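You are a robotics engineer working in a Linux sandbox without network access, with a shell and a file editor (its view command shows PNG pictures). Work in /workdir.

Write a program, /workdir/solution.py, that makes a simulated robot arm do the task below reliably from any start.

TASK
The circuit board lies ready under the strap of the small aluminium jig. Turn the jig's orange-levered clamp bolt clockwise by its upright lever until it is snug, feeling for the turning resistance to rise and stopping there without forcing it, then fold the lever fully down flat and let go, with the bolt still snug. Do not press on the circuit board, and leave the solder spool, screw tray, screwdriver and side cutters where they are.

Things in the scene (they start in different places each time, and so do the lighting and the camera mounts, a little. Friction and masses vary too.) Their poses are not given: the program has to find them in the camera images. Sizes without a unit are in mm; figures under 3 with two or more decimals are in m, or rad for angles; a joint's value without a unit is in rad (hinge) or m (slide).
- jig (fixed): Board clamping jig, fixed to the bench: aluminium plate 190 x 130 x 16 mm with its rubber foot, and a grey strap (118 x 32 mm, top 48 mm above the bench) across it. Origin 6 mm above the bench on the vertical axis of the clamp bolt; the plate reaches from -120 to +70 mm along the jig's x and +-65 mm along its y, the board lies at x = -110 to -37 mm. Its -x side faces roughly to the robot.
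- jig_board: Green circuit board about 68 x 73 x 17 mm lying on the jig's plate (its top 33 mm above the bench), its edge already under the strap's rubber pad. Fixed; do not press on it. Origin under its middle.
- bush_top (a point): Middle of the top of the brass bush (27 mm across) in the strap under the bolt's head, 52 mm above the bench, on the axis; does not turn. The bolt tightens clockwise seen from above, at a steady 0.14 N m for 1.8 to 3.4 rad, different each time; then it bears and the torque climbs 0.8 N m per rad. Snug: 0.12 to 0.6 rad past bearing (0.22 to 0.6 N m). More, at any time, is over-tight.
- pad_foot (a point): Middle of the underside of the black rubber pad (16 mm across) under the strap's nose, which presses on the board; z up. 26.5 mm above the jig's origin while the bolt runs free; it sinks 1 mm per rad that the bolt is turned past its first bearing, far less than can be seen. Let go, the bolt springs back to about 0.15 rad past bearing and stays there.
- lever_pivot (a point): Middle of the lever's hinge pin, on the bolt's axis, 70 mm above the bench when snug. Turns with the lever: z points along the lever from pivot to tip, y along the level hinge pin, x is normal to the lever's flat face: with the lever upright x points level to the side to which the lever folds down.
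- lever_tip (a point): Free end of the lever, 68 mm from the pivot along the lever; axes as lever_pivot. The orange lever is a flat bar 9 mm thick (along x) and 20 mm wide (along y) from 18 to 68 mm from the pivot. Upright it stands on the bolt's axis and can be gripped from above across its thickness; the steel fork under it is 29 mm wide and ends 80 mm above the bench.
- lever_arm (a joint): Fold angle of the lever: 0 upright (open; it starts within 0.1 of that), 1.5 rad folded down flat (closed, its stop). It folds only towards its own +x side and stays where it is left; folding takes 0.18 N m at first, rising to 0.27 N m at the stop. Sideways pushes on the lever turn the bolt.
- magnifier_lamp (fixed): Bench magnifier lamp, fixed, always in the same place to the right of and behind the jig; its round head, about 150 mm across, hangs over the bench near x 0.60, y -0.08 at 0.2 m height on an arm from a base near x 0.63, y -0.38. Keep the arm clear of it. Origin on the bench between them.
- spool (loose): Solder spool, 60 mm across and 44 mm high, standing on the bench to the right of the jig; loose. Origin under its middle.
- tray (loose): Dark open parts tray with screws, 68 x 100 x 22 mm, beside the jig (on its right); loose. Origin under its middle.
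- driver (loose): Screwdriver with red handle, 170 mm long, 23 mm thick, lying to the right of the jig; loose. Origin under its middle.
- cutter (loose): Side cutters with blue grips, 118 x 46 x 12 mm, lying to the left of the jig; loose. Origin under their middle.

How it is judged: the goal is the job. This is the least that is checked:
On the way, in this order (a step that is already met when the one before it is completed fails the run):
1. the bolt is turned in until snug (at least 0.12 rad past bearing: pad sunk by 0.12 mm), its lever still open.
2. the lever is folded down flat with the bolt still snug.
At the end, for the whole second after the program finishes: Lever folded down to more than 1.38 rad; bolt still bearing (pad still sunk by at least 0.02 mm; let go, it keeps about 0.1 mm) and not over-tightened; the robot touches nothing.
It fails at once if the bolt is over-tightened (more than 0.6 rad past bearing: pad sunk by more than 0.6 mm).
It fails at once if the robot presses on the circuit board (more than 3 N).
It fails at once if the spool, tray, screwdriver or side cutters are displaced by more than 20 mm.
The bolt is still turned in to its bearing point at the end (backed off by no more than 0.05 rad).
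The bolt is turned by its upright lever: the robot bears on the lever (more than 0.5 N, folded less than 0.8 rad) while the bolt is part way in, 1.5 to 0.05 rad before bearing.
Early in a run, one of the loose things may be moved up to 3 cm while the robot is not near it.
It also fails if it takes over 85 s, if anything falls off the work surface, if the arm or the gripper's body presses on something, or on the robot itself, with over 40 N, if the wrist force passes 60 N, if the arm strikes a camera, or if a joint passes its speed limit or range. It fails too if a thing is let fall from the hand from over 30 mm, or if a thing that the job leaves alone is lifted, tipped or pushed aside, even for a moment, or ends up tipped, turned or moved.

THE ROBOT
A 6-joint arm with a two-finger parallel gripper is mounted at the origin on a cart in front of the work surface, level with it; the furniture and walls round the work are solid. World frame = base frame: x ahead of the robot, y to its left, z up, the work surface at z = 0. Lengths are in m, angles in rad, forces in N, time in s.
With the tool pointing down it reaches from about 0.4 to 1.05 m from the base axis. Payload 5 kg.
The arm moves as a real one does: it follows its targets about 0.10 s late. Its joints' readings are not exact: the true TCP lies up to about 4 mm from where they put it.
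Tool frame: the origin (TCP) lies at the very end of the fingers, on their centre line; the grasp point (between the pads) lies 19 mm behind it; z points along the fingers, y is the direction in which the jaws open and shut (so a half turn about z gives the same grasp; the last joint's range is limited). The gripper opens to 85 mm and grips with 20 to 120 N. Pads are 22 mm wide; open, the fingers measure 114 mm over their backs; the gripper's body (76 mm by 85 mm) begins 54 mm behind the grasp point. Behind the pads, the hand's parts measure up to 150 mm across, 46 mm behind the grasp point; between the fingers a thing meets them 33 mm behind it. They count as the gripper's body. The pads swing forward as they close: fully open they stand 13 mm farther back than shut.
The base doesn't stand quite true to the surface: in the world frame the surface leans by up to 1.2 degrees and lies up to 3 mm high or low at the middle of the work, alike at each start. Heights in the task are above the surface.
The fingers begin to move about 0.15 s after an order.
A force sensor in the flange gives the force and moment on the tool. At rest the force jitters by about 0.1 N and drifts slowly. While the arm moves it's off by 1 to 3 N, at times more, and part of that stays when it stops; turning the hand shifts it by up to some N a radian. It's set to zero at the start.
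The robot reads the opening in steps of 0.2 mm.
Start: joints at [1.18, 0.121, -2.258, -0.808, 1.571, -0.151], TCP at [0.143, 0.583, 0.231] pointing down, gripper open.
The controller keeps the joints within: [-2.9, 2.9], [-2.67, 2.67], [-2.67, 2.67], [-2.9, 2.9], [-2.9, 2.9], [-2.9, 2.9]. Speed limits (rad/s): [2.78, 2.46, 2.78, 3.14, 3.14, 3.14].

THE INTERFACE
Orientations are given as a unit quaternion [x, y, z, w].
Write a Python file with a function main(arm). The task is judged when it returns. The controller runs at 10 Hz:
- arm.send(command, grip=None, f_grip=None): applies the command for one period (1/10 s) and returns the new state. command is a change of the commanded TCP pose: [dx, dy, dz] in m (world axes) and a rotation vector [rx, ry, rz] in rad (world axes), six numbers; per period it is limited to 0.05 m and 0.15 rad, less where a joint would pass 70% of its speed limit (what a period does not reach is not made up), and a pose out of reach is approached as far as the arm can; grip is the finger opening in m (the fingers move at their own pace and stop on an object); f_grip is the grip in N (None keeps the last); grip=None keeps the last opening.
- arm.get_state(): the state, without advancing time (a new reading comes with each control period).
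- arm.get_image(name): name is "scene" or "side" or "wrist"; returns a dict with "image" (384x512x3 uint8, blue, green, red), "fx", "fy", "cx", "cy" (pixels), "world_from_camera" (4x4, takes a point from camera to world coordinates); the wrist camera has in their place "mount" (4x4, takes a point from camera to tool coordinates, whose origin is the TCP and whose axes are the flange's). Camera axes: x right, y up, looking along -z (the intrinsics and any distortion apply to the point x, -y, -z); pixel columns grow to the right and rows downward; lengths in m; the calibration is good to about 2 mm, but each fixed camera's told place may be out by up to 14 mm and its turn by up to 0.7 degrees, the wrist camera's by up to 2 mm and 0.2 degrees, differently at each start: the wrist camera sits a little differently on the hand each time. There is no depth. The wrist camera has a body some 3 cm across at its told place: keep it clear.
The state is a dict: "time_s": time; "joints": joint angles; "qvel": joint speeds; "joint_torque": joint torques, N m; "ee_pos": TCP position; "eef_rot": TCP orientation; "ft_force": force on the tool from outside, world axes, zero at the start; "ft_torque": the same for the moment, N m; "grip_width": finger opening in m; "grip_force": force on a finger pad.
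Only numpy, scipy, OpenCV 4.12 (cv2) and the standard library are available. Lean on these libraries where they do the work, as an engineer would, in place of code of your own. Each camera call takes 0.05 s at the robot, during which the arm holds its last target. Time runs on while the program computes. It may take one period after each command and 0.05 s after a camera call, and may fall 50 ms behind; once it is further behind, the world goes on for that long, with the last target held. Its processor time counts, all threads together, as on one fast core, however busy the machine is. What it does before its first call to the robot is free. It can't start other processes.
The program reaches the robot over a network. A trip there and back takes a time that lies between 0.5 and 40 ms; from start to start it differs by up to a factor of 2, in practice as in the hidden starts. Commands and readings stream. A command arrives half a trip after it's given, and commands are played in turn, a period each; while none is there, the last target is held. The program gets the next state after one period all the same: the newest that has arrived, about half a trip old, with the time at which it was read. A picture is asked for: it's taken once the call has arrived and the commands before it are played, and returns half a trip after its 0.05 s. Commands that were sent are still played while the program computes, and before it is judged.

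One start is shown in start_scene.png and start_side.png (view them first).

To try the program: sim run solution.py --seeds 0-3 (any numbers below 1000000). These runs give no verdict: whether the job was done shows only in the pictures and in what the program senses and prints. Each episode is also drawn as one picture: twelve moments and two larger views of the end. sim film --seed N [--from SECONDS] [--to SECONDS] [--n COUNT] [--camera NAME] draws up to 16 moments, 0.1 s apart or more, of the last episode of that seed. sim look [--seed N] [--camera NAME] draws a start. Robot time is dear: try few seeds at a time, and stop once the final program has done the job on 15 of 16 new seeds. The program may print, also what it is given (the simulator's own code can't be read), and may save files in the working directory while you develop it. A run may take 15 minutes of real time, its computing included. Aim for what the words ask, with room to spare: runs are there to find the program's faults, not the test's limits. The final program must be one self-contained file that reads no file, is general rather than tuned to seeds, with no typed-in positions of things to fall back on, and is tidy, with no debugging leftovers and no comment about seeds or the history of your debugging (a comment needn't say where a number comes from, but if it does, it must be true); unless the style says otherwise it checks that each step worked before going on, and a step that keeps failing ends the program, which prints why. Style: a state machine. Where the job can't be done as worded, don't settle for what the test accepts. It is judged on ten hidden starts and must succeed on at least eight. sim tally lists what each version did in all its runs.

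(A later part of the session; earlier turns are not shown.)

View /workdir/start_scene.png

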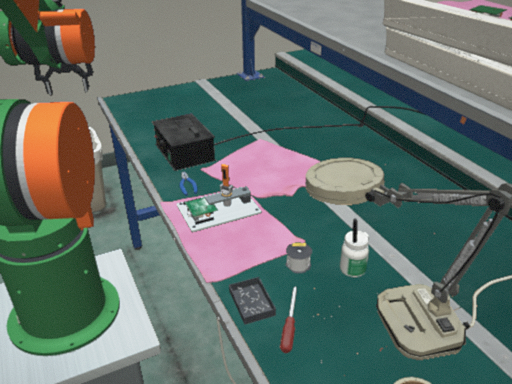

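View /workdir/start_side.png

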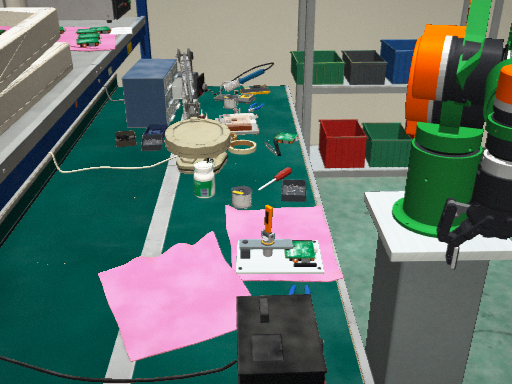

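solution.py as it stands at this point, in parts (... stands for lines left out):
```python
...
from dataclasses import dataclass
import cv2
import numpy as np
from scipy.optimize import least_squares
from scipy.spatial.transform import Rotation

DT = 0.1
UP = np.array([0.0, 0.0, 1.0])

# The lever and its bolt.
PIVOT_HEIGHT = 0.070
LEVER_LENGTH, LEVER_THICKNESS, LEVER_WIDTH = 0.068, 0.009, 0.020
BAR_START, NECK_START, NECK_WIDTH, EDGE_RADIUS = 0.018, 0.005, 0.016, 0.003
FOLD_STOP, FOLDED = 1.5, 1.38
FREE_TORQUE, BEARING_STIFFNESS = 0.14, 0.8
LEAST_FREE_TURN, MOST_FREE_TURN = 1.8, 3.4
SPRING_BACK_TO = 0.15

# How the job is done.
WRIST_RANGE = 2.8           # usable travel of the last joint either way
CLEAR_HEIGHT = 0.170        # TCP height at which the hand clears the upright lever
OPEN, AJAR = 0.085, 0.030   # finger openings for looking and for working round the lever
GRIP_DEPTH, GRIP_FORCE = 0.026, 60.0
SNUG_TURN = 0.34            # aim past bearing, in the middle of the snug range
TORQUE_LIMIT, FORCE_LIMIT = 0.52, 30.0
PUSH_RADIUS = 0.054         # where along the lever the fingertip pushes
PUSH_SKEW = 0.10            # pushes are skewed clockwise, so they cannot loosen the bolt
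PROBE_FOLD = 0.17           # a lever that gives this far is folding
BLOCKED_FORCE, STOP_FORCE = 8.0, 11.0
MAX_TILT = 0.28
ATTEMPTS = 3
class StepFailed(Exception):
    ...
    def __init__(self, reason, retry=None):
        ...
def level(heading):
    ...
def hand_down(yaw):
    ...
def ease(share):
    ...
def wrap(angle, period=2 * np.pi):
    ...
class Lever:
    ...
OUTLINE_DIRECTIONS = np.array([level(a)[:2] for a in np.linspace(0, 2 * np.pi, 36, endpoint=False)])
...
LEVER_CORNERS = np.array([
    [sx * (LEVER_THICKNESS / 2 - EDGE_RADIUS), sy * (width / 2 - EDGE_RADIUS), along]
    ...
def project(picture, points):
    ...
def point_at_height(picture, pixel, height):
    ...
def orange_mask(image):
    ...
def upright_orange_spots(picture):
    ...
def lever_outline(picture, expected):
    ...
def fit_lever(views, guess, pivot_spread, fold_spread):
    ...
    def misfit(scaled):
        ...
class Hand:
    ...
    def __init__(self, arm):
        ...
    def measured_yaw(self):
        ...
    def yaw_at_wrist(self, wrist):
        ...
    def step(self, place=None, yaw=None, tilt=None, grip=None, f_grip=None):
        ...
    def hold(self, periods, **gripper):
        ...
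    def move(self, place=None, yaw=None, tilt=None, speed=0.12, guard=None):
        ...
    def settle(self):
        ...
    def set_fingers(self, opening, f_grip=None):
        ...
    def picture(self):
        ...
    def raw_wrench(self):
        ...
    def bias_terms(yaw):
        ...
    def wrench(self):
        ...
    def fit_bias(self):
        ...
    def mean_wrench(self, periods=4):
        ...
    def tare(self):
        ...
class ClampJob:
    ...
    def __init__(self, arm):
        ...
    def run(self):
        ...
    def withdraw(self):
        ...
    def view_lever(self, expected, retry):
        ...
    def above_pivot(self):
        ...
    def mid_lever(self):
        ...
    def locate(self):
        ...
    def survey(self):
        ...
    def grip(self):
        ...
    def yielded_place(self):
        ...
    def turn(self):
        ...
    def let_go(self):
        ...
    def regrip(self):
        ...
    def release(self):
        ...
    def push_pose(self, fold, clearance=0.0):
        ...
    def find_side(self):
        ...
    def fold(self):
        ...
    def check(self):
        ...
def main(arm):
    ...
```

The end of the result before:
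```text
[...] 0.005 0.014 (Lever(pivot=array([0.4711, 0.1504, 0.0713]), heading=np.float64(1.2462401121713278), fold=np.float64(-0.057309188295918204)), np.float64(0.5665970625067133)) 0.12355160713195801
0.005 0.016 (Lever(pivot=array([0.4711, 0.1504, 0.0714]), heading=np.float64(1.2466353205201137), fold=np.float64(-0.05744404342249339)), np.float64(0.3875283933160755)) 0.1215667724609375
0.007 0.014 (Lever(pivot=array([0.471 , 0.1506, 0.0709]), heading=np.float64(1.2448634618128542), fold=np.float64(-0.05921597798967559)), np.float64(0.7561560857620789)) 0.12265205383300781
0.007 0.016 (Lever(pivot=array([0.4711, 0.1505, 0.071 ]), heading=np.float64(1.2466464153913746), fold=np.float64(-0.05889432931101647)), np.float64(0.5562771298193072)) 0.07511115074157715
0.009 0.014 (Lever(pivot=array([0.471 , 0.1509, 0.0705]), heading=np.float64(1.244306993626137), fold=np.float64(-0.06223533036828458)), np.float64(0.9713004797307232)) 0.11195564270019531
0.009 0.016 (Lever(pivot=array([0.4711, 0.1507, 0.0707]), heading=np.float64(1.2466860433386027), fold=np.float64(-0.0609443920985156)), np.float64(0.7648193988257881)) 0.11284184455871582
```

```bash
cd /workdir; sed -i 's/= 0.018, 0.005, 0.016, 0.003/= 0.018, 0.003, 0.016, 0.003/' solution.py
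python3 - <<'E'
from solution import *
import pickle,glob
np.set_printoptions(precision=3,suppress=True,linewidth=170)
for f in sorted(glob.glob('d/p0*')):
    D=pickle.load(open(f,'rb')); a,b=[upright_orange_spots(D[n]) for n in('scene','side')]
    print([(round(float(g),3),s[:2]) for g,s in sorted([(np.linalg.norm(p-q),(p+q)/2) for p in a for q in b],key=lambda p:p[0])[:3]])
E
cat solution.py wrap.txt > dev.py; sim run dev.py --seeds 0
cat > show.py <<'E'
import pickle,glob,sys,numpy as np
np.set_printoptions(precision=2,suppress=True,linewidth=190,floatmode='fixed',sign=' ')
D=pickle.load(open(sorted(glob.glob('d/r_*'))[int(sys.argv[1])],'rb')); tags=sys.argv[2].split(','); k=int(sys.argv[3]) if len(sys.argv)>3 else 1
for l in [l for l in D['log'] if l['tag'] in tags][::k]:
    y=l['joints'][0]-l['joints'][5]; w=np.r_[l['ft_force'],l['ft_torque']]-np.array([1,np.cos(y),np.sin(y)])@l['bias']
    h=l['heading']; R=np.array([[np.cos(h),np.sin(h),0],[-np.sin(h),np.cos(h),0],[0,0,1]])
    print('%5.1f %-6s'%(l['time_s'],l['tag'][:6]),'tu %.2f fo %.2f'%(l['turned'],l['fold']),l['cmd']*1e3,(l['ee_pos']-l['cmd'])*1e3,'F',R@w[:3],'T',R[:2]@w[3:],'%.3f'%w[5],'w %.1f %.0f'%(l['grip_width']*1e3,l['grip_force']),'q',l['joints'][[2,5]])
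E
python3 show.py -1 grip,turn,regrip,release | tail -170
```

```text
[(0.01, array([0.464, 0.22 ])), (0.119, array([ 0.44 , -0.344])), (0.224, array([ 0.324, -0.243]))]
[(0.029, array([0.475, 0.174])), (0.134, array([ 0.449, -0.324])), (0.154, array([ 0.32 , -0.341]))]
[(0.044, array([0.454, 0.184])), (0.141, array([ 0.334, -0.285])), (0.143, array([ 0.452, -0.314]))]
[(0.013, array([0.478, 0.172])), (0.155, array([ 0.43 , -0.365])), (0.18, array([ 0.306, -0.262]))]
[(0.029, array([0.475, 0.208])), (0.364, array([0.363, 0.047])), (0.417, array([0.375, 0.009]))]
[(0.025, array([0.486, 0.182])), (0.14, array([ 0.441, -0.328])), (0.207, array([0.458, 0.071]))]
[(0.009, array([0.479, 0.195])), (0.081, array([ 0.459, -0.346])), (0.233, array([ 0.336, -0.259]))]
[(0.02, array([0.471, 0.218])), (0.145, array([ 0.439, -0.338])), (0.255, array([0.452, 0.082]))]
[(0.013, array([0.455, 0.203])), (0.123, array([ 0.434, -0.377])), (0.274, array([ 0.394, -0.233]))]
[(0.037, array([0.487, 0.249])), (0.602, array([ 0.418, -0.025])), (1.595, array([0.244, 1.025]))]
[(0.019, array([0.496, 0.168])), (0.455, array([ 0.504, -0.068])), (1.721, array([0.266, 1.007]))]
[(0.041, array([0.445, 0.161])), (0.237, array([0.457, 0.042])), (0.526, array([ 0.479, -0.101]))]
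seed 0: ran (57.88 s)
  peaks (forces smoothed over 0.04 s; joint_speed as a share of its limit): {'wrist_N': 11.99, 'joint_speed': 0.45}
  printed:
    lever pivot at [0.4711 0.1502 0.0691], leaning 0.056 rad, misfit 0.24 px
    turned 3.58 rad: 0.15 N m free, 0.40 N m now, 0.32 rad past bearing
    stop felt at 1.57 rad
    lever seen folded 1.55 rad, bolt 0.10 rad past bearing, misfit 0.42 px
    /workdir/d/r_1799217365226.pkl
seed 0 drawn, picture: /workdir/pics/film_14_0.png
1 run
 19.5 grip   tu 0.00 fo 0.06 [ 471.08  150.14  170.00] [ 1.29  0.07  1.10] F [ 0.25  0.06 -0.46] T [-0.00  0.01] 0.003 w 30.1 0 q [-2.57 -2.62]
 19.6 grip   tu 0.00 fo 0.06 [ 471.07  150.15  170.00] [ 0.72 -0.01  0.65] F [-0.18  0.69  0.04] T [ 0.01  0.01] 0.018 w 30.1 0 q [-2.57 -2.64]
 19.7 grip   tu 0.00 fo 0.06 [ 471.06  150.16  170.00] [ 0.26 -0.06  0.30] F [-0.01  0.02 -0.31] T [-0.01  0.00] 0.016 w 30.1 0 q [-2.57 -2.66]
 19.8 grip   tu 0.00 fo 0.06 [ 471.06  150.16  170.00] [ 0.09 -0.08  0.15] F [ 0.04  0.13  0.07] T [ 0.02  0.00] 0.003 w 30.1 0 q [-2.57 -2.67]
 19.9 grip   tu 0.00 fo 0.06 [ 471.05  150.16  170.00] [ 0.06 -0.07  0.14] F [ 0.40 -0.08 -0.15] T [ 0.01  0.03] -0.000 w 30.1 0 q [-2.57 -2.68]
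 20.0 grip   tu 0.00 fo 0.06 [ 471.05  150.16  170.00] [ 0.06 -0.08  0.16] F [ 0.30  0.35  0.01] T [ 0.01 -0.00] 0.004 w 30.1 0 q [-2.57 -2.69]
 20.1 grip   tu 0.00 fo 0.06 [ 471.05  150.16  170.00] [ 0.02 -0.06  0.13] F [-0.27  0.30  0.10] T [ 0.02 -0.00] 0.009 w 30.1 0 q [-2.57 -2.69]
 20.2 grip   tu 0.00 fo 0.06 [ 471.05  150.16  170.00] [ 0.04 -0.09  0.16] F [-0.32  0.68  0.42] T [ 0.02  0.00] 0.011 w 30.1 0 q [-2.57 -2.69]
 20.3 grip   tu 0.00 fo 0.06 [ 471.05  150.16  170.00] [-0.01 -0.02  0.12] F [ 0.06  0.31  0.05] T [ 0.03 -0.00] 0.014 w 30.1 0 q [-2.57 -2.69]
 20.4 grip   tu 0.00 fo 0.06 [ 471.05  150.16  170.00] [ 0.02 -0.02  0.16] F [-0.01  0.30  0.03] T [ 0.02 -0.00] 0.005 w 30.1 0 q [-2.57 -2.69]
 20.5 grip   tu 0.00 fo 0.06 [ 471.05  150.16  170.00] [ 0.00 -0.01  0.13] F [-0.21  0.43  0.15] T [ 0.02  0.01] 0.013 w 30.1 0 q [-2.57 -2.69]
 20.6 grip   tu 0.00 fo 0.06 [ 471.05  150.16  170.00] [ 0.00 -0.00  0.14] F [-0.16  0.54  0.03] T [-0.00 -0.00] 0.004 w 30.1 0 q [-2.57 -2.69]
 20.7 grip   tu 0.00 fo 0.06 [ 471.05  150.16  170.00] [ 0.01 -0.02  0.14] F [-0.13  0.35 -0.04] T [ 0.01 -0.00] 0.022 w 30.1 0 q [-2.57 -2.69]
 20.8 grip   tu 0.00 fo 0.06 [ 471.05  150.16  170.00] [-0.02  0.05  0.12] F [-0.04  0.22  0.01] T [-0.01 -0.00] 0.011 w 30.1 0 q [-2.57 -2.69]
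 20.9 grip   tu 0.00 fo 0.06 [ 471.05  150.16  170.00] [-0.03  0.04  0.11] F [ 0.02  0.44  0.26] T [ 0.01 -0.00] 0.008 w 30.1 0 q [-2.57 -2.69]
 21.0 grip   tu 0.00 fo 0.06 [ 471.05  150.16  170.00] [-0.02  0.05  0.12] F [-0.18  0.32 -0.01] T [ 0.01  0.00] 0.002 w 30.1 0 q [-2.57 -2.69]
 21.1 grip   tu 0.00 fo 0.06 [ 471.05  150.16  169.84] [ 0.02  0.04  0.33] F [-0.19  0.19 -0.19] T [ 0.02 -0.00] 0.002 w 30.1 0 q [-2.57 -2.69]
 21.2 grip   tu 0.00 fo 0.06 [ 471.05  150.16  168.87] [ 0.25  0.08  1.56] F [ 0.19 -0.28  0.25] T [ 0.01  0.00] -0.020 w 30.1 0 q [-2.57 -2.69]
 21.3 grip   tu 0.00 fo 0.06 [ 471.05  150.16  166.59] [ 0.70  0.14  3.75] F [-0.38 -0.17  0.50] T [-0.00  0.00] -0.004 w 30.1 0 q [-2.57 -2.69]
 21.4 grip   tu 0.00 fo 0.06 [ 471.05  150.16  162.82] [ 0.85  0.15  5.39] F [ 0.09 -0.49  0.81] T [-0.00 -0.01] -0.008 w 30.1 0 q [-2.57 -2.69]
 21.5 grip   tu 0.00 fo 0.06 [ 471.05  150.16  157.63] [ 0.61  0.11  6.10] F [ 0.23 -0.38  0.68] T [ 0.00  0.00] -0.005 w 30.1 0 q [-2.57 -2.69]
 21.6 grip   tu 0.00 fo 0.06 [ 471.05  150.16  151.30] [ 0.19  0.05  6.25] F [-0.69 -0.69  0.20] T [ 0.01  0.00] -0.004 w 30.1 0 q [-2.57 -2.69]
 21.7 grip   tu 0.00 fo 0.06 [ 471.05  150.16  144.21] [-0.13  0.03  6.30] F [ 0.03 -0.64  0.20] T [-0.00 -0.00] -0.007 w 30.1 0 q [-2.58 -2.69]
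 21.8 grip   tu 0.00 fo 0.06 [ 471.05  150.16  136.87] [-0.34  0.01  6.17] F [-0.70 -0.27  0.23] T [ 0.02  0.01] -0.015 w 30.1 0 q [-2.58 -2.69]
 21.9 grip   tu 0.00 fo 0.06 [ 471.05  150.16  129.78] [-0.52 -0.02  5.64] F [ 0.66 -0.07  0.30] T [-0.01 -0.00] 0.004 w 30.1 0 q [-2.58 -2.69]
 22.0 grip   tu 0.00 fo 0.06 [ 471.05  150.16  123.44] [-0.80 -0.07  4.49] F [ 0.24 -0.69  0.74] T [-0.02 -0.01] -0.008 w 30.1 0 q [-2.58 -2.69]
 22.1 grip   tu 0.00 fo 0.06 [ 471.05  150.16  118.26] [-0.99 -0.10  3.13] F [ 0.47 -0.12  0.54] T [-0.00  0.01] -0.014 w 30.1 0 q [-2.58 -2.69]
 22.2 grip   tu 0.00 fo 0.06 [ 471.05  150.16  114.49] [-0.86 -0.08  2.07] F [ 0.14 -0.40 -0.05] T [-0.00 -0.01] -0.004 w 30.1 0 q [-2.58 -2.69]
 22.3 grip   tu 0.00 fo 0.06 [ 471.05  150.16  112.21] [-0.64 -0.04  1.23] F [ 0.16 -0.59  0.18] T [ 0.02  0.00] -0.002 w 30.1 0 q [-2.58 -2.69]
 22.4 grip   tu 0.00 fo 0.06 [ 471.05  150.16  111.23] [-0.44 -0.03  0.56] F [-0.58 -0.21  0.31] T [-0.01 -0.00] -0.010 w 30.1 0 q [-2.58 -2.69]
 22.5 grip   tu 0.00 fo 0.06 [ 471.05  150.16  111.08] [-0.17  0.02  0.35] F [-0.22  0.10  0.17] T [-0.01 -0.01] -0.026 w 30.1 0 q [-2.58 -2.69]
 22.6 grip   tu 0.00 fo 0.06 [ 471.05  150.16  111.08] [ 0.04  0.04  0.53] F [-0.19 -0.54  0.38] T [ 0.01 -0.00] 0.000 w 30.1 0 q [-2.58 -2.69]
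 22.7 grip   tu 0.00 fo 0.06 [ 471.05  150.16  111.08] [ 0.05  0.04  0.56] F [ 0.46 -0.10  0.08] T [ 0.00  0.00] -0.009 w 30.1 0 q [-2.58 -2.69]
 22.8 grip   tu 0.00 fo 0.06 [ 471.05  150.16  111.08] [ 0.09  0.04  0.59] F [ 0.13 -0.15 -0.12] T [ 0.00 -0.00] -0.023 w 30.1 0 q [-2.58 -2.69]
 22.9 grip   tu 0.00 fo 0.06 [ 471.05  150.16  111.08] [ 0.13  0.05  0.63] F [-0.14 -0.53  0.26] T [-0.00 -0.00] -0.016 w 30.1 0 q [-2.58 -2.69]
 23.0 grip   tu 0.00 fo 0.06 [ 471.05  150.16  111.08] [ 0.12  0.06  0.62] F [-0.37 -0.27  0.24] T [ 0.01  0.02] -0.018 w 30.1 0 q [-2.58 -2.69]
 23.1 grip   tu 0.00 fo 0.06 [ 471.05  150.16  111.08] [ 0.04  0.03  0.45] F [ 0.31 -0.04  0.50] T [ 0.01 -0.01] -0.015 w 30.1 0 q [-2.58 -2.69]
 23.2 grip   tu 0.00 fo 0.06 [ 471.05  150.16  111.08] [-0.07  0.04  0.26] F [ 0.08 -0.55  0.15] T [ 0.01 -0.01] -0.026 w 30.1 0 q [-2.58 -2.69]
 23.3 grip   tu 0.00 fo 0.06 [ 471.05  150.16  111.08] [-0.13  0.03  0.10] F [-0.21 -0.46 -0.09] T [ 0.01  0.01] -0.009 w 30.1 0 q [-2.58 -2.69]
 23.4 grip   tu 0.00 fo 0.06 [ 471.05  150.16  111.08] [-0.15  0.03  0.05] F [-0.19 -0.48 -0.04] T [ 0.00  0.01] -0.012 w 30.1 0 q [-2.58 -2.69]
 23.5 grip   tu 0.00 fo 0.06 [ 471.05  150.16  111.08] [-0.16  0.02  0.04] F [ 0.24 -0.17  0.13] T [-0.01 -0.01] -0.016 w 30.1 0 q [-2.58 -2.69]
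 23.6 grip   tu 0.00 fo 0.06 [ 471.05  150.16  111.08] [-0.17  0.02  0.03] F [-0.08 -0.43  0.27] T [ 0.01  0.00] -0.032 w 30.1 0 q [-2.58 -2.69]
 23.7 grip   tu 0.00 fo 0.06 [ 471.05  150.16  111.08] [-0.17  0.02  0.05] F [ 0.26 -0.34  0.39] T [-0.02 -0.00] -0.002 w 30.1 0 q [-2.58 -2.69]
 23.8 grip   tu 0.00 fo 0.06 [ 471.05  150.16  111.08] [-0.16  0.02  0.06] F [-0.10  0.05  0.14] T [ 0.01 -0.01] 0.002 w 30.1 0 q [-2.58 -2.69]
 23.9 grip   tu 0.00 fo 0.06 [ 471.05  150.16  111.08] [-0.16  0.00  0.05] F [-0.09  0.04  0.81] T [ 0.00  0.01] -0.013 w 24.0 0 q [-2.58 -2.69]
 24.0 grip   tu 0.00 fo 0.06 [ 471.05  150.16  111.08] [-0.12  0.02  0.11] F [ 3.20  0.02  2.48] T [ 0.01 -0.52] -0.013 w 13.2 1 q [-2.58 -2.69]
 24.1 grip   tu 0.00 fo 0.06 [ 471.05  150.16  111.08] [-0.10  0.03  0.12] F [ 2.62  0.17  1.71] T [-0.00 -0.49] -0.017 w 13.0 1 q [-2.58 -2.69]
 24.2 grip   tu 0.00 fo 0.06 [ 471.05  150.16  111.08] [-0.09  0.02  0.13] F [ 2.70 -0.14  1.98] T [ 0.01 -0.50] -0.023 w 13.0 1 q [-2.58 -2.69]
 24.3 grip   tu 0.00 fo 0.06 [ 471.05  150.16  111.08] [-0.10  0.01  0.12] F [ 2.90  0.02  1.84] T [ 0.01 -0.50] -0.005 w 13.0 1 q [-2.58 -2.69]
 24.4 grip   tu 0.00 fo 0.06 [ 471.05  150.16  111.08] [-0.06  0.03  0.17] F [ 2.69 -0.21  5.61] T [-0.02 -0.48] -0.127 w 8.5 26 q [-2.58 -2.69]
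 24.5 grip   tu 0.00 fo 0.06 [ 471.05  150.14  111.16] [-0.01  0.03  0.12] F [ 3.13 -0.58  4.16] T [-0.09 -0.55] -0.131 w 8.5 26 q [-2.58 -2.69]
 24.6 grip   tu 0.00 fo 0.06 [ 471.05  150.12  111.21] [-0.03  0.06  0.06] F [ 3.11 -0.34  3.98] T [-0.09 -0.54] -0.140 w 8.5 26 q [-2.58 -2.69]
 24.7 grip   tu 0.00 fo 0.06 [ 471.05  150.09  111.26] [-0.01  0.10  0.02] F [ 2.91  0.01  4.67] T [-0.10 -0.54] -0.124 w 8.5 30 q [-2.58 -2.69]
 24.8 grip   tu 0.00 fo 0.06 [ 471.05  150.07  111.32] [-0.05  0.11 -0.09] F [ 2.81 -0.57  6.05] T [-0.07 -0.50] -0.120 w 8.4 34 q [-2.58 -2.69]
 24.9 grip   tu 0.00 fo 0.06 [ 471.05  150.05  111.42] [-0.06  0.13 -0.19] F [ 2.72 -0.23  7.07] T [-0.02 -0.46] -0.135 w 8.4 38 q [-2.58 -2.69]
 25.0 grip   tu 0.00 fo 0.06 [ 471.05  150.03  111.53] [-0.09  0.15 -0.27] F [ 2.72  0.43  5.97] T [ 0.04 -0.44] -0.141 w 8.4 43 q [-2.58 -2.69]
 25.1 grip   tu 0.00 fo 0.06 [ 471.05  150.00  111.62] [-0.12  0.18 -0.27] F [ 2.56  0.68  3.71] T [ 0.12 -0.39] -0.123 w 8.2 47 q [-2.58 -2.69]
 25.2 grip   tu 0.00 fo 0.06 [ 471.05  149.98  111.66] [-0.21  0.18 -0.30] F [ 2.31  1.15  1.79] T [ 0.28 -0.33] -0.138 w 8.1 51 q [-2.58 -2.69]
 25.3 grip   tu 0.00 fo 0.06 [ 471.05  149.96  111.67] [-0.23  0.20 -0.19] F [ 2.09  1.39 -1.40] T [ 0.36 -0.31] -0.146 w 8.1 55 q [-2.58 -2.69]
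 25.4 grip   tu 0.00 fo 0.06 [ 471.05  149.94  111.67] [-0.24  0.23 -0.12] F [ 2.14  1.66 -3.52] T [ 0.39 -0.32] -0.153 w 7.9 60 q [-2.58 -2.69]
 25.5 turn   tu 0.01 fo 0.00 [ 471.05  149.92  111.63] [-0.27  0.24 -0.11] F [ 1.80  1.79 -4.43] T [ 0.40 -0.32] -0.074 w 7.9 60 q [-2.58 -2.69]
 25.6 turn   tu 0.04 fo 0.00 [ 471.05  149.90  111.57] [-0.23  0.25 -0.01] F [ 2.14  1.96 -4.21] T [ 0.38 -0.30] 0.142 w 7.9 60 q [-2.58 -2.67]
 25.7 turn   tu 0.09 fo 0.00 [ 471.05  149.88  111.51] [-0.21  0.29  0.06] F [ 1.90  1.25 -3.91] T [ 0.39 -0.26] 0.148 w 7.9 60 q [-2.58 -2.64]
 25.8 turn   tu 0.15 fo 0.00 [ 471.05  149.86  111.46] [-0.22  0.29  0.09] F [ 1.29  1.22 -3.65] T [ 0.39 -0.23] 0.145 w 7.9 60 q [-2.58 -2.59]
 25.9 turn   tu 0.21 fo 0.00 [ 471.05  149.86  111.42] [-0.26  0.31  0.12] F [ 1.50  1.58 -3.94] T [ 0.39 -0.16] 0.155 w 7.9 60 q [-2.58 -2.54]
 26.0 turn   tu 0.27 fo 0.00 [ 471.05  149.85  111.37] [-0.24  0.32  0.19] F [ 1.60  0.83 -4.34] T [ 0.40 -0.16] 0.148 w 7.9 60 q [-2.58 -2.48]
 26.1 turn   tu 0.33 fo 0.00 [ 471.05  149.84  111.32] [-0.21  0.32  0.27] F [ 1.68  1.77 -5.46] T [ 0.38 -0.17] 0.146 w 7.9 59 q [-2.58 -2.42]
 26.2 turn   tu 0.39 fo 0.00 [ 471.05  149.82  111.24] [-0.18  0.35  0.38] F [ 1.33  1.23 -7.73] T [ 0.33 -0.21] 0.157 w 7.9 59 q [-2.58 -2.36]
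 26.3 turn   tu 0.45 fo 0.00 [ 471.05  149.82  111.11] [-0.16  0.34  0.52] F [ 2.12  0.71 -8.08] T [ 0.29 -0.26] 0.144 w 7.9 59 q [-2.58 -2.30]
 26.4 turn   tu 0.51 fo 0.00 [ 471.05  149.81  110.98] [-0.11  0.38  0.61] F [ 2.25  2.02 -5.83] T [ 0.23 -0.33] 0.161 w 7.9 59 q [-2.58 -2.24]
 26.5 turn   tu 0.57 fo 0.00 [ 471.05  149.78  110.89] [-0.07  0.42  0.62] F [ 2.61  0.83 -3.38] T [ 0.18 -0.41] 0.156 w 7.9 60 q [-2.58 -2.18]
 26.6 turn   tu 0.63 fo 0.00 [ 471.05  149.76  110.86] [ 0.00  0.40  0.63] F [ 2.45  0.48 -1.74] T [ 0.08 -0.46] 0.151 w 7.9 60 q [-2.58 -2.12]
 26.7 turn   tu 0.69 fo 0.00 [ 471.05  149.76  110.85] [ 0.05  0.38  0.64] F [ 2.20 -0.94 -1.38] T [ 0.00 -0.48] 0.147 w 7.9 60 q [-2.58 -2.06]
 26.8 turn   tu 0.75 fo 0.00 [ 471.03  149.76  110.85] [ 0.08  0.39  0.65] F [ 3.00 -0.18 -2.12] T [ 0.04 -0.48] 0.144 w 7.9 60 q [-2.58 -2.00]
 26.9 turn   tu 0.81 fo 0.00 [ 471.00  149.76  110.84] [ 0.09  0.39  0.67] F [ 2.89 -0.47 -2.20] T [ 0.07 -0.45] 0.143 w 7.9 60 q [-2.58 -1.94]
 27.0 turn   tu 0.87 fo 0.00 [ 470.98  149.76  110.83] [ 0.12  0.38  0.68] F [ 2.91 -0.08 -2.42] T [ 0.08 -0.47] 0.145 w 7.9 60 q [-2.58 -1.88]
 27.1 turn   tu 0.93 fo 0.00 [ 470.95  149.76  110.81] [ 0.18  0.38  0.74] F [ 1.63  0.23 -3.35] T [ 0.10 -0.47] 0.158 w 7.9 60 q [-2.58 -1.82]
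 27.2 turn   tu 0.99 fo 0.00 [ 470.95  149.76  110.77] [ 0.17  0.40  0.76] F [ 2.58  0.04 -2.70] T [ 0.11 -0.46] 0.147 w 7.9 60 q [-2.58 -1.76]
 27.3 turn   tu 1.05 fo 0.00 [ 470.93  149.76  110.75] [ 0.22  0.38  0.75] F [ 1.96  0.33 -2.67] T [ 0.15 -0.49] 0.155 w 7.9 60 q [-2.58 -1.70]
 27.4 turn   tu 1.11 fo 0.00 [ 470.93  149.76  110.72] [ 0.25  0.41  0.78] F [ 2.36 -0.13 -2.08] T [ 0.17 -0.53] 0.168 w 7.9 60 q [-2.58 -1.64]
 27.5 turn   tu 1.17 fo 0.00 [ 470.91  149.76  110.71] [ 0.29  0.41  0.79] F [ 3.16 -0.62 -1.38] T [ 0.19 -0.54] 0.154 w 7.9 60 q [-2.58 -1.58]
 27.6 turn   tu 1.23 fo 0.00 [ 470.88  149.76  110.71] [ 0.32  0.39  0.76] F [ 2.68 -0.34 -1.66] T [ 0.22 -0.51] 0.151 w 7.9 60 q [-2.58 -1.52]
 27.7 turn   tu 1.29 fo 0.00 [ 470.85  149.76  110.71] [ 0.35  0.39  0.78] F [ 2.71  0.02 -3.01] T [ 0.26 -0.46] 0.147 w 7.9 60 q [-2.58 -1.46]
 27.8 turn   tu 1.35 fo 0.00 [ 470.83  149.76  110.68] [ 0.38  0.39  0.83] F [ 2.41  0.20 -2.82] T [ 0.29 -0.42] 0.152 w 7.9 60 q [-2.58 -1.40]
 27.9 turn   tu 1.41 fo 0.00 [ 470.81  149.76  110.65] [ 0.43  0.43  0.88] F [ 2.29  1.18 -2.99] T [ 0.31 -0.38] 0.139 w 7.9 60 q [-2.58 -1.34]
 28.0 turn   tu 1.47 fo 0.00 [ 470.79  149.76  110.62] [ 0.46  0.41  0.89] F [ 2.31  0.89 -2.88] T [ 0.36 -0.41] 0.157 w 7.9 60 q [-2.58 -1.28]
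 28.1 turn   tu 1.53 fo 0.00 [ 470.77  149.76  110.59] [ 0.51  0.40  0.92] F [ 2.01  0.78 -1.00] T [ 0.40 -0.38] 0.149 w 7.9 60 q [-2.58 -1.22]
 28.2 turn   tu 1.59 fo 0.00 [ 470.76  149.76  110.59] [ 0.52  0.43  0.90] F [ 1.97  0.77 -2.26] T [ 0.46 -0.37] 0.167 w 7.9 60 q [-2.58 -1.16]
 28.3 turn   tu 1.65 fo 0.00 [ 470.75  149.76  110.58] [ 0.56  0.40  0.93] F [ 2.62  1.37 -2.36] T [ 0.50 -0.33] 0.153 w 7.9 60 q [-2.58 -1.10]
 28.4 turn   tu 1.69 fo 0.00 [ 470.72  149.76  110.56] [ 0.60  0.40  0.94] F [ 1.33  0.72 -1.90] T [ 0.52 -0.29] 0.141 w 7.9 60 q [-2.58 -1.04]
 28.5 turn   tu 1.73 fo 0.00 [ 470.72  149.76  110.55] [ 0.62  0.40  0.95] F [ 1.88  2.14 -2.27] T [ 0.56 -0.28] 0.160 w 7.9 60 q [-2.58 -1.00]
 28.6 turn   tu 1.77 fo 0.00 [ 470.69  149.76  110.54] [ 0.64  0.40  0.97] F [ 0.79  0.93 -2.30] T [ 0.60 -0.27] 0.142 w 7.9 60 q [-2.58 -0.96]
 28.7 turn   tu 1.81 fo 0.00 [ 470.69  149.76  110.52] [ 0.67  0.41  0.98] F [ 1.49  1.53 -1.52] T [ 0.63 -0.24] 0.138 w 7.9 60 q [-2.58 -0.92]
 28.8 turn   tu 1.85 fo 0.00 [ 470.68  149.76  110.52] [ 0.65  0.42  0.96] F [ 2.28  1.61 -1.86] T [ 0.66 -0.22] 0.142 w 7.9 60 q [-2.58 -0.88]
 28.9 turn   tu 1.89 fo 0.00 [ 470.66  149.76  110.51] [ 0.69  0.42  0.97] F [ 1.92  2.61 -2.12] T [ 0.70 -0.20] 0.169 w 7.9 60 q [-2.58 -0.84]
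 29.0 turn   tu 1.93 fo 0.00 [ 470.62  149.76  110.50] [ 0.73  0.42  1.00] F [ 1.40  0.69 -2.12] T [ 0.73 -0.17] 0.145 w 7.9 60 q [-2.58 -0.80]
 29.1 turn   tu 1.97 fo 0.00 [ 470.62  149.76  110.49] [ 0.71  0.40  0.99] F [ 0.64  1.66 -2.23] T [ 0.75 -0.16] 0.139 w 7.9 60 q [-2.58 -0.76]
 29.2 turn   tu 2.01 fo 0.00 [ 470.62  149.76  110.48] [ 0.74  0.42  1.02] F [ 0.59  2.10 -2.13] T [ 0.79 -0.14] 0.148 w 7.9 60 q [-2.58 -0.72]
 29.3 turn   tu 2.05 fo 0.00 [ 470.61  149.76  110.46] [ 0.78  0.43  1.05] F [ 1.10  2.18 -1.70] T [ 0.81 -0.11] 0.151 w 7.9 60 q [-2.58 -0.68]
 29.4 turn   tu 2.09 fo 0.00 [ 470.60  149.76  110.46] [ 0.81  0.40  1.04] F [ 1.18  2.68 -1.55] T [ 0.84 -0.07] 0.162 w 7.9 60 q [-2.58 -0.64]
 29.5 turn   tu 2.13 fo 0.00 [ 470.57  149.76  110.46] [ 0.84  0.41  1.06] F [ 0.89  1.75 -2.04] T [ 0.87 -0.04] 0.157 w 7.9 60 q [-2.58 -0.60]
 29.6 turn   tu 2.17 fo 0.00 [ 470.56  149.76  110.45] [ 0.83  0.42  1.04] F [ 1.21  2.70 -2.26] T [ 0.91 -0.01] 0.159 w 7.9 60 q [-2.58 -0.56]
 29.7 turn   tu 2.21 fo 0.00 [ 470.54  149.76  110.43] [ 0.87  0.42  1.07] F [ 0.83  2.51 -2.66] T [ 0.92  0.02] 0.156 w 7.9 60 q [-2.58 -0.52]
 29.8 turn   tu 2.25 fo 0.00 [ 470.51  149.76  110.41] [ 0.90  0.42  1.12] F [ 1.58  2.43 -2.28] T [ 0.95  0.04] 0.143 w 7.9 60 q [-2.58 -0.48]
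 29.9 turn   tu 2.29 fo 0.00 [ 470.49  149.76  110.39] [ 0.93  0.41  1.11] F [ 0.83  2.12 -2.47] T [ 0.97  0.08] 0.152 w 7.9 60 q [-2.58 -0.44]
 30.0 turn   tu 2.33 fo 0.00 [ 470.47  149.76  110.37] [ 0.96  0.44  1.12] F [ 0.84  1.92 -1.90] T [ 1.02  0.11] 0.148 w 7.9 60 q [-2.58 -0.40]
 30.1 turn   tu 2.37 fo 0.00 [ 470.46  149.76  110.37] [ 0.98  0.43  1.11] F [-0.17  2.70 -1.21] T [ 1.06  0.16] 0.150 w 7.9 60 q [-2.58 -0.36]
 30.2 turn   tu 2.41 fo 0.00 [ 470.44  149.76  110.37] [ 1.02  0.41  1.14] F [-0.34  2.57 -0.79] T [ 1.06  0.19] 0.153 w 7.9 60 q [-2.58 -0.32]
 30.3 turn   tu 2.45 fo 0.00 [ 470.43  149.76  110.37] [ 1.05  0.42  1.16] F [-0.44  2.56 -1.47] T [ 1.09  0.24] 0.154 w 7.9 60 q [-2.58 -0.28]
 30.4 turn   tu 2.49 fo 0.00 [ 470.41  149.76  110.37] [ 1.05  0.42  1.13] F [-0.27  2.45 -2.24] T [ 1.08  0.28] 0.143 w 7.9 60 q [-2.58 -0.24]
 30.5 turn   tu 2.53 fo 0.00 [ 470.40  149.76  110.35] [ 1.06  0.41  1.14] F [-0.57  3.31 -2.02] T [ 1.11  0.33] 0.143 w 7.9 60 q [-2.58 -0.20]
 30.6 turn   tu 2.57 fo 0.00 [ 470.37  149.76  110.34] [ 1.07  0.41  1.15] F [-1.75  3.11 -2.27] T [ 1.11  0.35] 0.133 w 7.9 60 q [-2.58 -0.16]
 30.7 turn   tu 2.61 fo 0.00 [ 470.35  149.74  110.32] [ 1.09  0.43  1.19] F [-1.15  3.12 -1.57] T [ 1.04  0.39] 0.147 w 7.9 60 q [-2.58 -0.12]
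 30.8 turn   tu 2.65 fo 0.00 [ 470.32  149.73  110.32] [ 1.05  0.45  1.17] F [-0.44  2.32 -1.73] T [ 0.91  0.47] 0.148 w 7.9 60 q [-2.58 -0.08]
 30.9 turn   tu 2.69 fo 0.00 [ 470.31  149.73  110.32] [ 1.07  0.44  1.19] F [-1.25  2.38 -1.58] T [ 0.89  0.50] 0.130 w 7.9 60 q [-2.58 -0.04]
 31.0 turn   tu 2.73 fo 0.00 [ 470.29  149.73  110.32] [ 1.09  0.44  1.19] F [-1.59  2.43 -1.40] T [ 0.84  0.52] 0.143 w 7.9 60 q [-2.58  0.00]
 31.1 turn   tu 2.77 fo 0.00 [ 470.28  149.73  110.32] [ 1.11  0.43  1.19] F [-1.77  2.30 -1.70] T [ 0.82  0.56] 0.142 w 7.9 60 q [-2.58  0.04]
 31.2 turn   tu 2.81 fo 0.00 [ 470.26  149.72  110.31] [ 1.10  0.44  1.18] F [-1.21  1.58 -1.89] T [ 0.77  0.58] 0.136 w 7.9 60 q [-2.58  0.08]
 31.3 turn   tu 2.85 fo 0.00 [ 470.26  149.72  110.31] [ 1.10  0.44  1.21] F [-1.00  1.30 -2.53] T [ 0.73  0.61] 0.149 w 7.9 60 q [-2.58  0.12]
 31.4 turn   tu 2.89 fo 0.00 [ 470.26  149.72  110.29] [ 1.11  0.45  1.23] F [-2.00  1.59 -2.35] T [ 0.71  0.63] 0.145 w 7.9 60 q [-2.58  0.16]
 31.5 turn   tu 2.93 fo 0.00 [ 470.26  149.71  110.27] [ 1.09  0.48  1.25] F [-1.80  1.35 -1.55] T [ 0.68  0.66] 0.154 w 7.9 60 q [-2.58  0.20]
 31.6 turn   tu 2.97 fo 0.00 [ 470.25  149.71  110.27] [ 1.09  0.45  1.21] F [-2.51  1.55 -0.89] T [ 0.68  0.71] 0.157 w 7.9 60 q [-2.58  0.24]
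 31.7 turn   tu 3.01 fo 0.00 [ 470.25  149.69  110.27] [ 1.11  0.45  1.21] F [-1.61  0.91 -0.81] T [ 0.66  0.67] 0.134 w 7.9 60 q [-2.58  0.28]
 31.8 turn   tu 3.05 fo 0.00 [ 470.25  149.69  110.27] [ 1.12  0.45  1.21] F [-1.78  0.89 -0.64] T [ 0.64  0.70] 0.138 w 7.9 60 q [-2.58  0.32]
 31.9 turn   tu 3.09 fo 0.00 [ 470.25  149.69  110.27] [ 1.13  0.43  1.22] F [-1.88  1.29 -0.64] T [ 0.60  0.72] 0.143 w 7.9 60 q [-2.58  0.36]
 32.0 turn   tu 3.13 fo 0.00 [ 470.24  149.69  110.27] [ 1.13  0.45  1.23] F [-2.48  1.43 -0.73] T [ 0.56  0.75] 0.158 w 7.9 60 q [-2.58  0.40]
 32.1 turn   tu 3.17 fo 0.00 [ 470.23  149.68  110.27] [ 1.15  0.46  1.22] F [-2.04  0.67 -0.47] T [ 0.53  0.79] 0.136 w 7.9 60 q [-2.58  0.44]
 32.2 turn   tu 3.21 fo 0.00 [ 470.23  149.68  110.27] [ 1.17  0.44  1.25] F [-2.53  0.93 -0.09] T [ 0.47  0.81] 0.146 w 7.9 60 q [-2.58  0.48]
 32.3 turn   tu 3.25 fo 0.00 [ 470.22  149.67  110.27] [ 1.15  0.45  1.20] F [-2.79  0.48 -1.45] T [ 0.43  0.82] 0.139 w 7.9 60 q [-2.58  0.52]
 32.4 turn   tu 3.29 fo 0.00 [ 470.22  149.65  110.27] [ 1.16  0.46  1.23] F [-2.72  0.14 -0.65] T [ 0.37  0.81] 0.193 w 7.9 60 q [-2.58  0.56]
 32.5 turn   tu 3.33 fo 0.00 [ 470.22  149.64  110.27] [ 1.16  0.49  1.23] F [-2.38  0.17  0.09] T [ 0.30  0.86] 0.194 w 7.9 60 q [-2.58  0.60]
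 32.6 turn   tu 3.37 fo 0.00 [ 470.22  149.63  110.27] [ 1.17  0.49  1.23] F [-2.48 -0.02 -0.38] T [ 0.30  0.77] 0.230 w 7.9 60 q [-2.58  0.64]
 32.7 turn   tu 3.41 fo 0.00 [ 470.22  149.62  110.27] [ 1.20  0.49  1.25] F [-2.72 -0.28 -0.61] T [ 0.24  0.84] 0.264 w 7.9 60 q [-2.58  0.68]
 32.8 turn   tu 3.42 fo 0.00 [ 470.22  149.60  110.27] [ 1.14  0.52  1.21] F [-2.54 -0.43  0.04] T [ 0.20  0.87] 0.275 w 7.9 60 q [-2.58  0.71]
 32.9 turn   tu 3.43 fo 0.00 [ 470.22  149.58  110.27] [ 1.03  0.47  1.18] F [-1.47 -1.26  0.41] T [ 0.05  0.50] 0.289 w 7.9 60 q [-2.58  0.73]
 33.0 turn   tu 3.45 fo 0.00 [ 470.22  149.57  110.27] [ 0.93  0.35  1.07] F [ 0.25 -1.15  5.36] T [-0.02  0.15] 0.310 w 7.9 61 q [-2.58  0.74]
 33.1 turn   tu 3.46 fo 0.00 [ 470.22  149.57  110.34] [ 0.93  0.30  0.96] F [ 1.06 -1.13  8.57] T [ 0.06  0.05] 0.323 w 7.9 62 q [-2.58  0.76]
 33.2 turn   tu 3.47 fo 0.00 [ 470.22  149.57  110.49] [ 0.91  0.29  0.79] F [ 1.17 -1.28  8.62] T [ 0.06  0.04] 0.310 w 7.9 62 q [-2.58  0.77]
 33.3 turn   tu 3.48 fo 0.00 [ 470.22  149.57  110.63] [ 0.90  0.31  0.65] F [ 1.47 -1.47  8.43] T [ 0.07  0.08] 0.313 w 7.9 62 q [-2.58  0.78]
 33.4 turn   tu 3.49 fo 0.00 [ 470.24  149.57  110.77] [ 0.90  0.29  0.50] F [ 1.02 -0.95  9.41] T [ 0.03  0.02] 0.332 w 7.9 62 q [-2.58  0.79]
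 33.5 turn   tu 3.51 fo 0.00 [ 470.24  149.57  110.92] [ 0.86  0.29  0.37] F [ 1.49 -1.33  8.59] T [-0.07 -0.07] 0.337 w 7.9 62 q [-2.58  0.80]
 33.6 turn   tu 3.52 fo 0.00 [ 470.25  149.57  111.07] [ 0.77  0.28  0.28] F [ 2.28 -2.07  5.07] T [-0.20 -0.20] 0.366 w 7.9 61 q [-2.58  0.82]
 33.7 turn   tu 3.53 fo 0.00 [ 470.28  149.57  111.14] [ 0.66  0.27  0.26] F [ 2.82 -2.92  3.25] T [-0.36 -0.41] 0.363 w 7.9 61 q [-2.58  0.83]
 33.8 turn   tu 3.54 fo 0.00 [ 470.33  149.57  111.17] [ 0.49  0.25  0.24] F [ 3.79 -3.71  1.79] T [-0.50 -0.60] 0.367 w 7.9 61 q [-2.58  0.84]
 33.9 turn   tu 3.55 fo 0.00 [ 470.40  149.57  111.18] [ 0.29  0.17  0.26] F [ 4.87 -4.11  1.02] T [-0.62 -0.98] 0.389 w 7.9 60 q [-2.58  0.85]
 34.0 turn   tu 3.57 fo 0.00 [ 470.50  149.57  111.18] [ 0.20  0.13  0.29] F [ 4.96 -3.83  0.47] T [-0.60 -1.06] 0.403 w 7.9 60 q [-2.58  0.86]
 34.1 turn   tu 3.58 fo 0.00 [ 470.59  149.57  111.18] [ 0.10  0.16  0.29] F [ 5.63 -3.37  1.08] T [-0.58 -1.10] 0.409 w 7.9 60 q [-2.58  0.88]
 34.2 turn   tu 3.58 fo 0.00 [ 470.59  149.57  111.18] [ 0.06  0.13  0.24] F [ 5.48 -3.49  1.83] T [-0.59 -1.13] 0.404 w 7.9 61 q [-2.58  0.89]
 34.3 turn   tu 3.58 fo 0.00 [ 470.59  149.57  111.18] [ 0.08  0.15  0.27] F [ 5.58 -3.82  1.56] T [-0.60 -1.13] 0.391 w 7.9 61 q [-2.58  0.89]
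 34.4 turn   tu 3.58 fo 0.00 [ 470.59  149.57  111.18] [ 0.07  0.12  0.26] F [ 5.81 -3.63  1.39] T [-0.59 -1.12] 0.422 w 7.9 61 q [-2.58  0.89]
 34.5 turn   tu 3.58 fo 0.00 [ 470.59  149.57  111.18] [ 0.06  0.13  0.24] F [ 5.72 -3.46  1.47] T [-0.58 -1.12] 0.397 w 7.9 61 q [-2.58  0.89]
 34.6 turn   tu 3.58 fo 0.00 [ 470.59  149.57  111.18] [ 0.05  0.15  0.23] F [ 5.55 -3.94  1.41] T [-0.59 -1.12] 0.390 w 7.9 61 q [-2.58  0.89]
 34.7 turn   tu 3.58 fo 0.00 [ 470.59  149.57  111.18] [ 0.06  0.13  0.24] F [ 5.67 -3.56  1.56] T [-0.59 -1.11] 0.404 w 7.9 61 q [-2.58  0.89]
 34.8 releas tu 3.58 fo 0.00 [ 470.59  149.57  111.18] [ 0.05  0.13  0.23] F [ 5.95 -3.77  1.74] T [-0.58 -1.13] 0.419 w 7.9 61 q [-2.58  0.89]
 34.9 releas tu 3.58 fo 0.00 [ 470.59  149.57  111.18] [ 0.05  0.15  0.24] F [ 5.88 -3.40  1.95] T [-0.61 -1.11] 0.408 w 7.9 61 q [-2.58  0.89]
 35.0 releas tu 3.58 fo 0.00 [ 470.59  149.57  111.18] [ 0.08  0.13  0.27] F [ 5.66 -3.76  1.48] T [-0.59 -1.12] 0.404 w 7.9 61 q [-2.58  0.89]
 35.1 releas tu 3.58 fo 0.00 [ 470.59  149.57  111.18] [ 0.10  0.14  0.28] F [ 5.53 -3.55  1.67] T [-0.60 -1.14] 0.417 w 7.9 61 q [-2.58  0.89]
 35.2 releas tu 3.58 fo 0.00 [ 470.59  149.57  111.18] [ 0.06  0.13  0.24] F [ 5.67 -3.84  1.37] T [-0.60 -1.12] 0.408 w 7.9 61 q [-2.58  0.89]
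 35.3 releas tu 3.58 fo 0.00 [ 470.59  149.57  111.18] [ 0.04  0.13  0.21] F [ 5.38 -3.86 -0.42] T [-0.70 -1.10] 0.378 w 8.5 27 q [-2.58  0.89]
 35.4 releas tu 3.58 fo 0.00 [ 470.59  149.57  111.18] [ 0.01  0.13  0.19] F [ 4.38 -3.66  0.37] T [-0.59 -0.74] 0.182 w 9.3 8 q [-2.58  0.89]
 35.5 releas tu 3.58 fo 0.00 [ 470.59  149.57  111.18] [-0.03  0.11  0.14] F [ 4.06 -2.59  0.26] T [-0.49 -0.73] 0.170 w 10.1 7 q [-2.58  0.89]
 35.6 releas tu 3.58 fo 0.00 [ 470.59  149.57  111.18] [-0.05  0.10  0.12] F [ 4.08 -2.42  0.73] T [-0.39 -0.73] 0.138 w 10.8 5 q [-2.58  0.89]
 35.7 releas tu 3.58 fo 0.00 [ 470.59  149.57  111.18] [-0.09  0.12  0.08] F [ 4.00 -2.39  0.57] T [-0.34 -0.74] 0.035 w 11.6 2 q [-2.58  0.89]
 35.8 releas tu 3.58 fo 0.00 [ 470.59  149.57  111.18] [-0.12  0.11  0.05] F [ 3.89 -1.84  0.39] T [-0.30 -0.66] 0.044 w 12.4 2 q [-2.58  0.89]
 35.9 releas tu 3.58 fo 0.00 [ 470.59  149.57  111.18] [-0.13  0.11  0.04] F [ 2.89 -1.61  0.29] T [-0.26 -0.54] 0.009 w 13.2 1 q [-2.58  0.89]
 36.0 releas tu 3.58 fo 0.00 [ 470.59  149.57  111.18] [-0.17  0.04 -0.01] F [ 2.16 -1.69  0.27] T [-0.22 -0.40] 0.026 w 14.0 1 q [-2.58  0.89]
 36.1 releas tu 3.58 fo 0.00 [ 470.59  149.57  111.18] [-0.23  0.00 -0.07] F [ 0.17 -0.17  0.21] T [ 0.01 -0.00] 0.023 w 19.8 0 q [-2.58  0.89]
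 36.2 releas tu 3.58 fo 0.00 [ 470.59  149.57  111.18] [-0.26 -0.06 -0.12] F [ 0.16 -0.05  0.25] T [ 0.01 -0.01] -0.004 w 29.9 0 q [-2.58  0.89]
 36.3 releas tu 3.58 fo 0.00 [ 470.59  149.57  111.18] [-0.24 -0.08 -0.11] F [ 0.45 -0.19  0.52] T [ 0.00 -0.00] 0.015 w 30.1 0 q [-2.58  0.89]
 36.4 releas tu 3.58 fo 0.00 [ 470.59  149.57  111.18] [-0.24 -0.08 -0.13] F [ 0.30 -0.27  0.61] T [ 0.01 -0.01] -0.006 w 30.1 0 q [-2.58  0.89]
```

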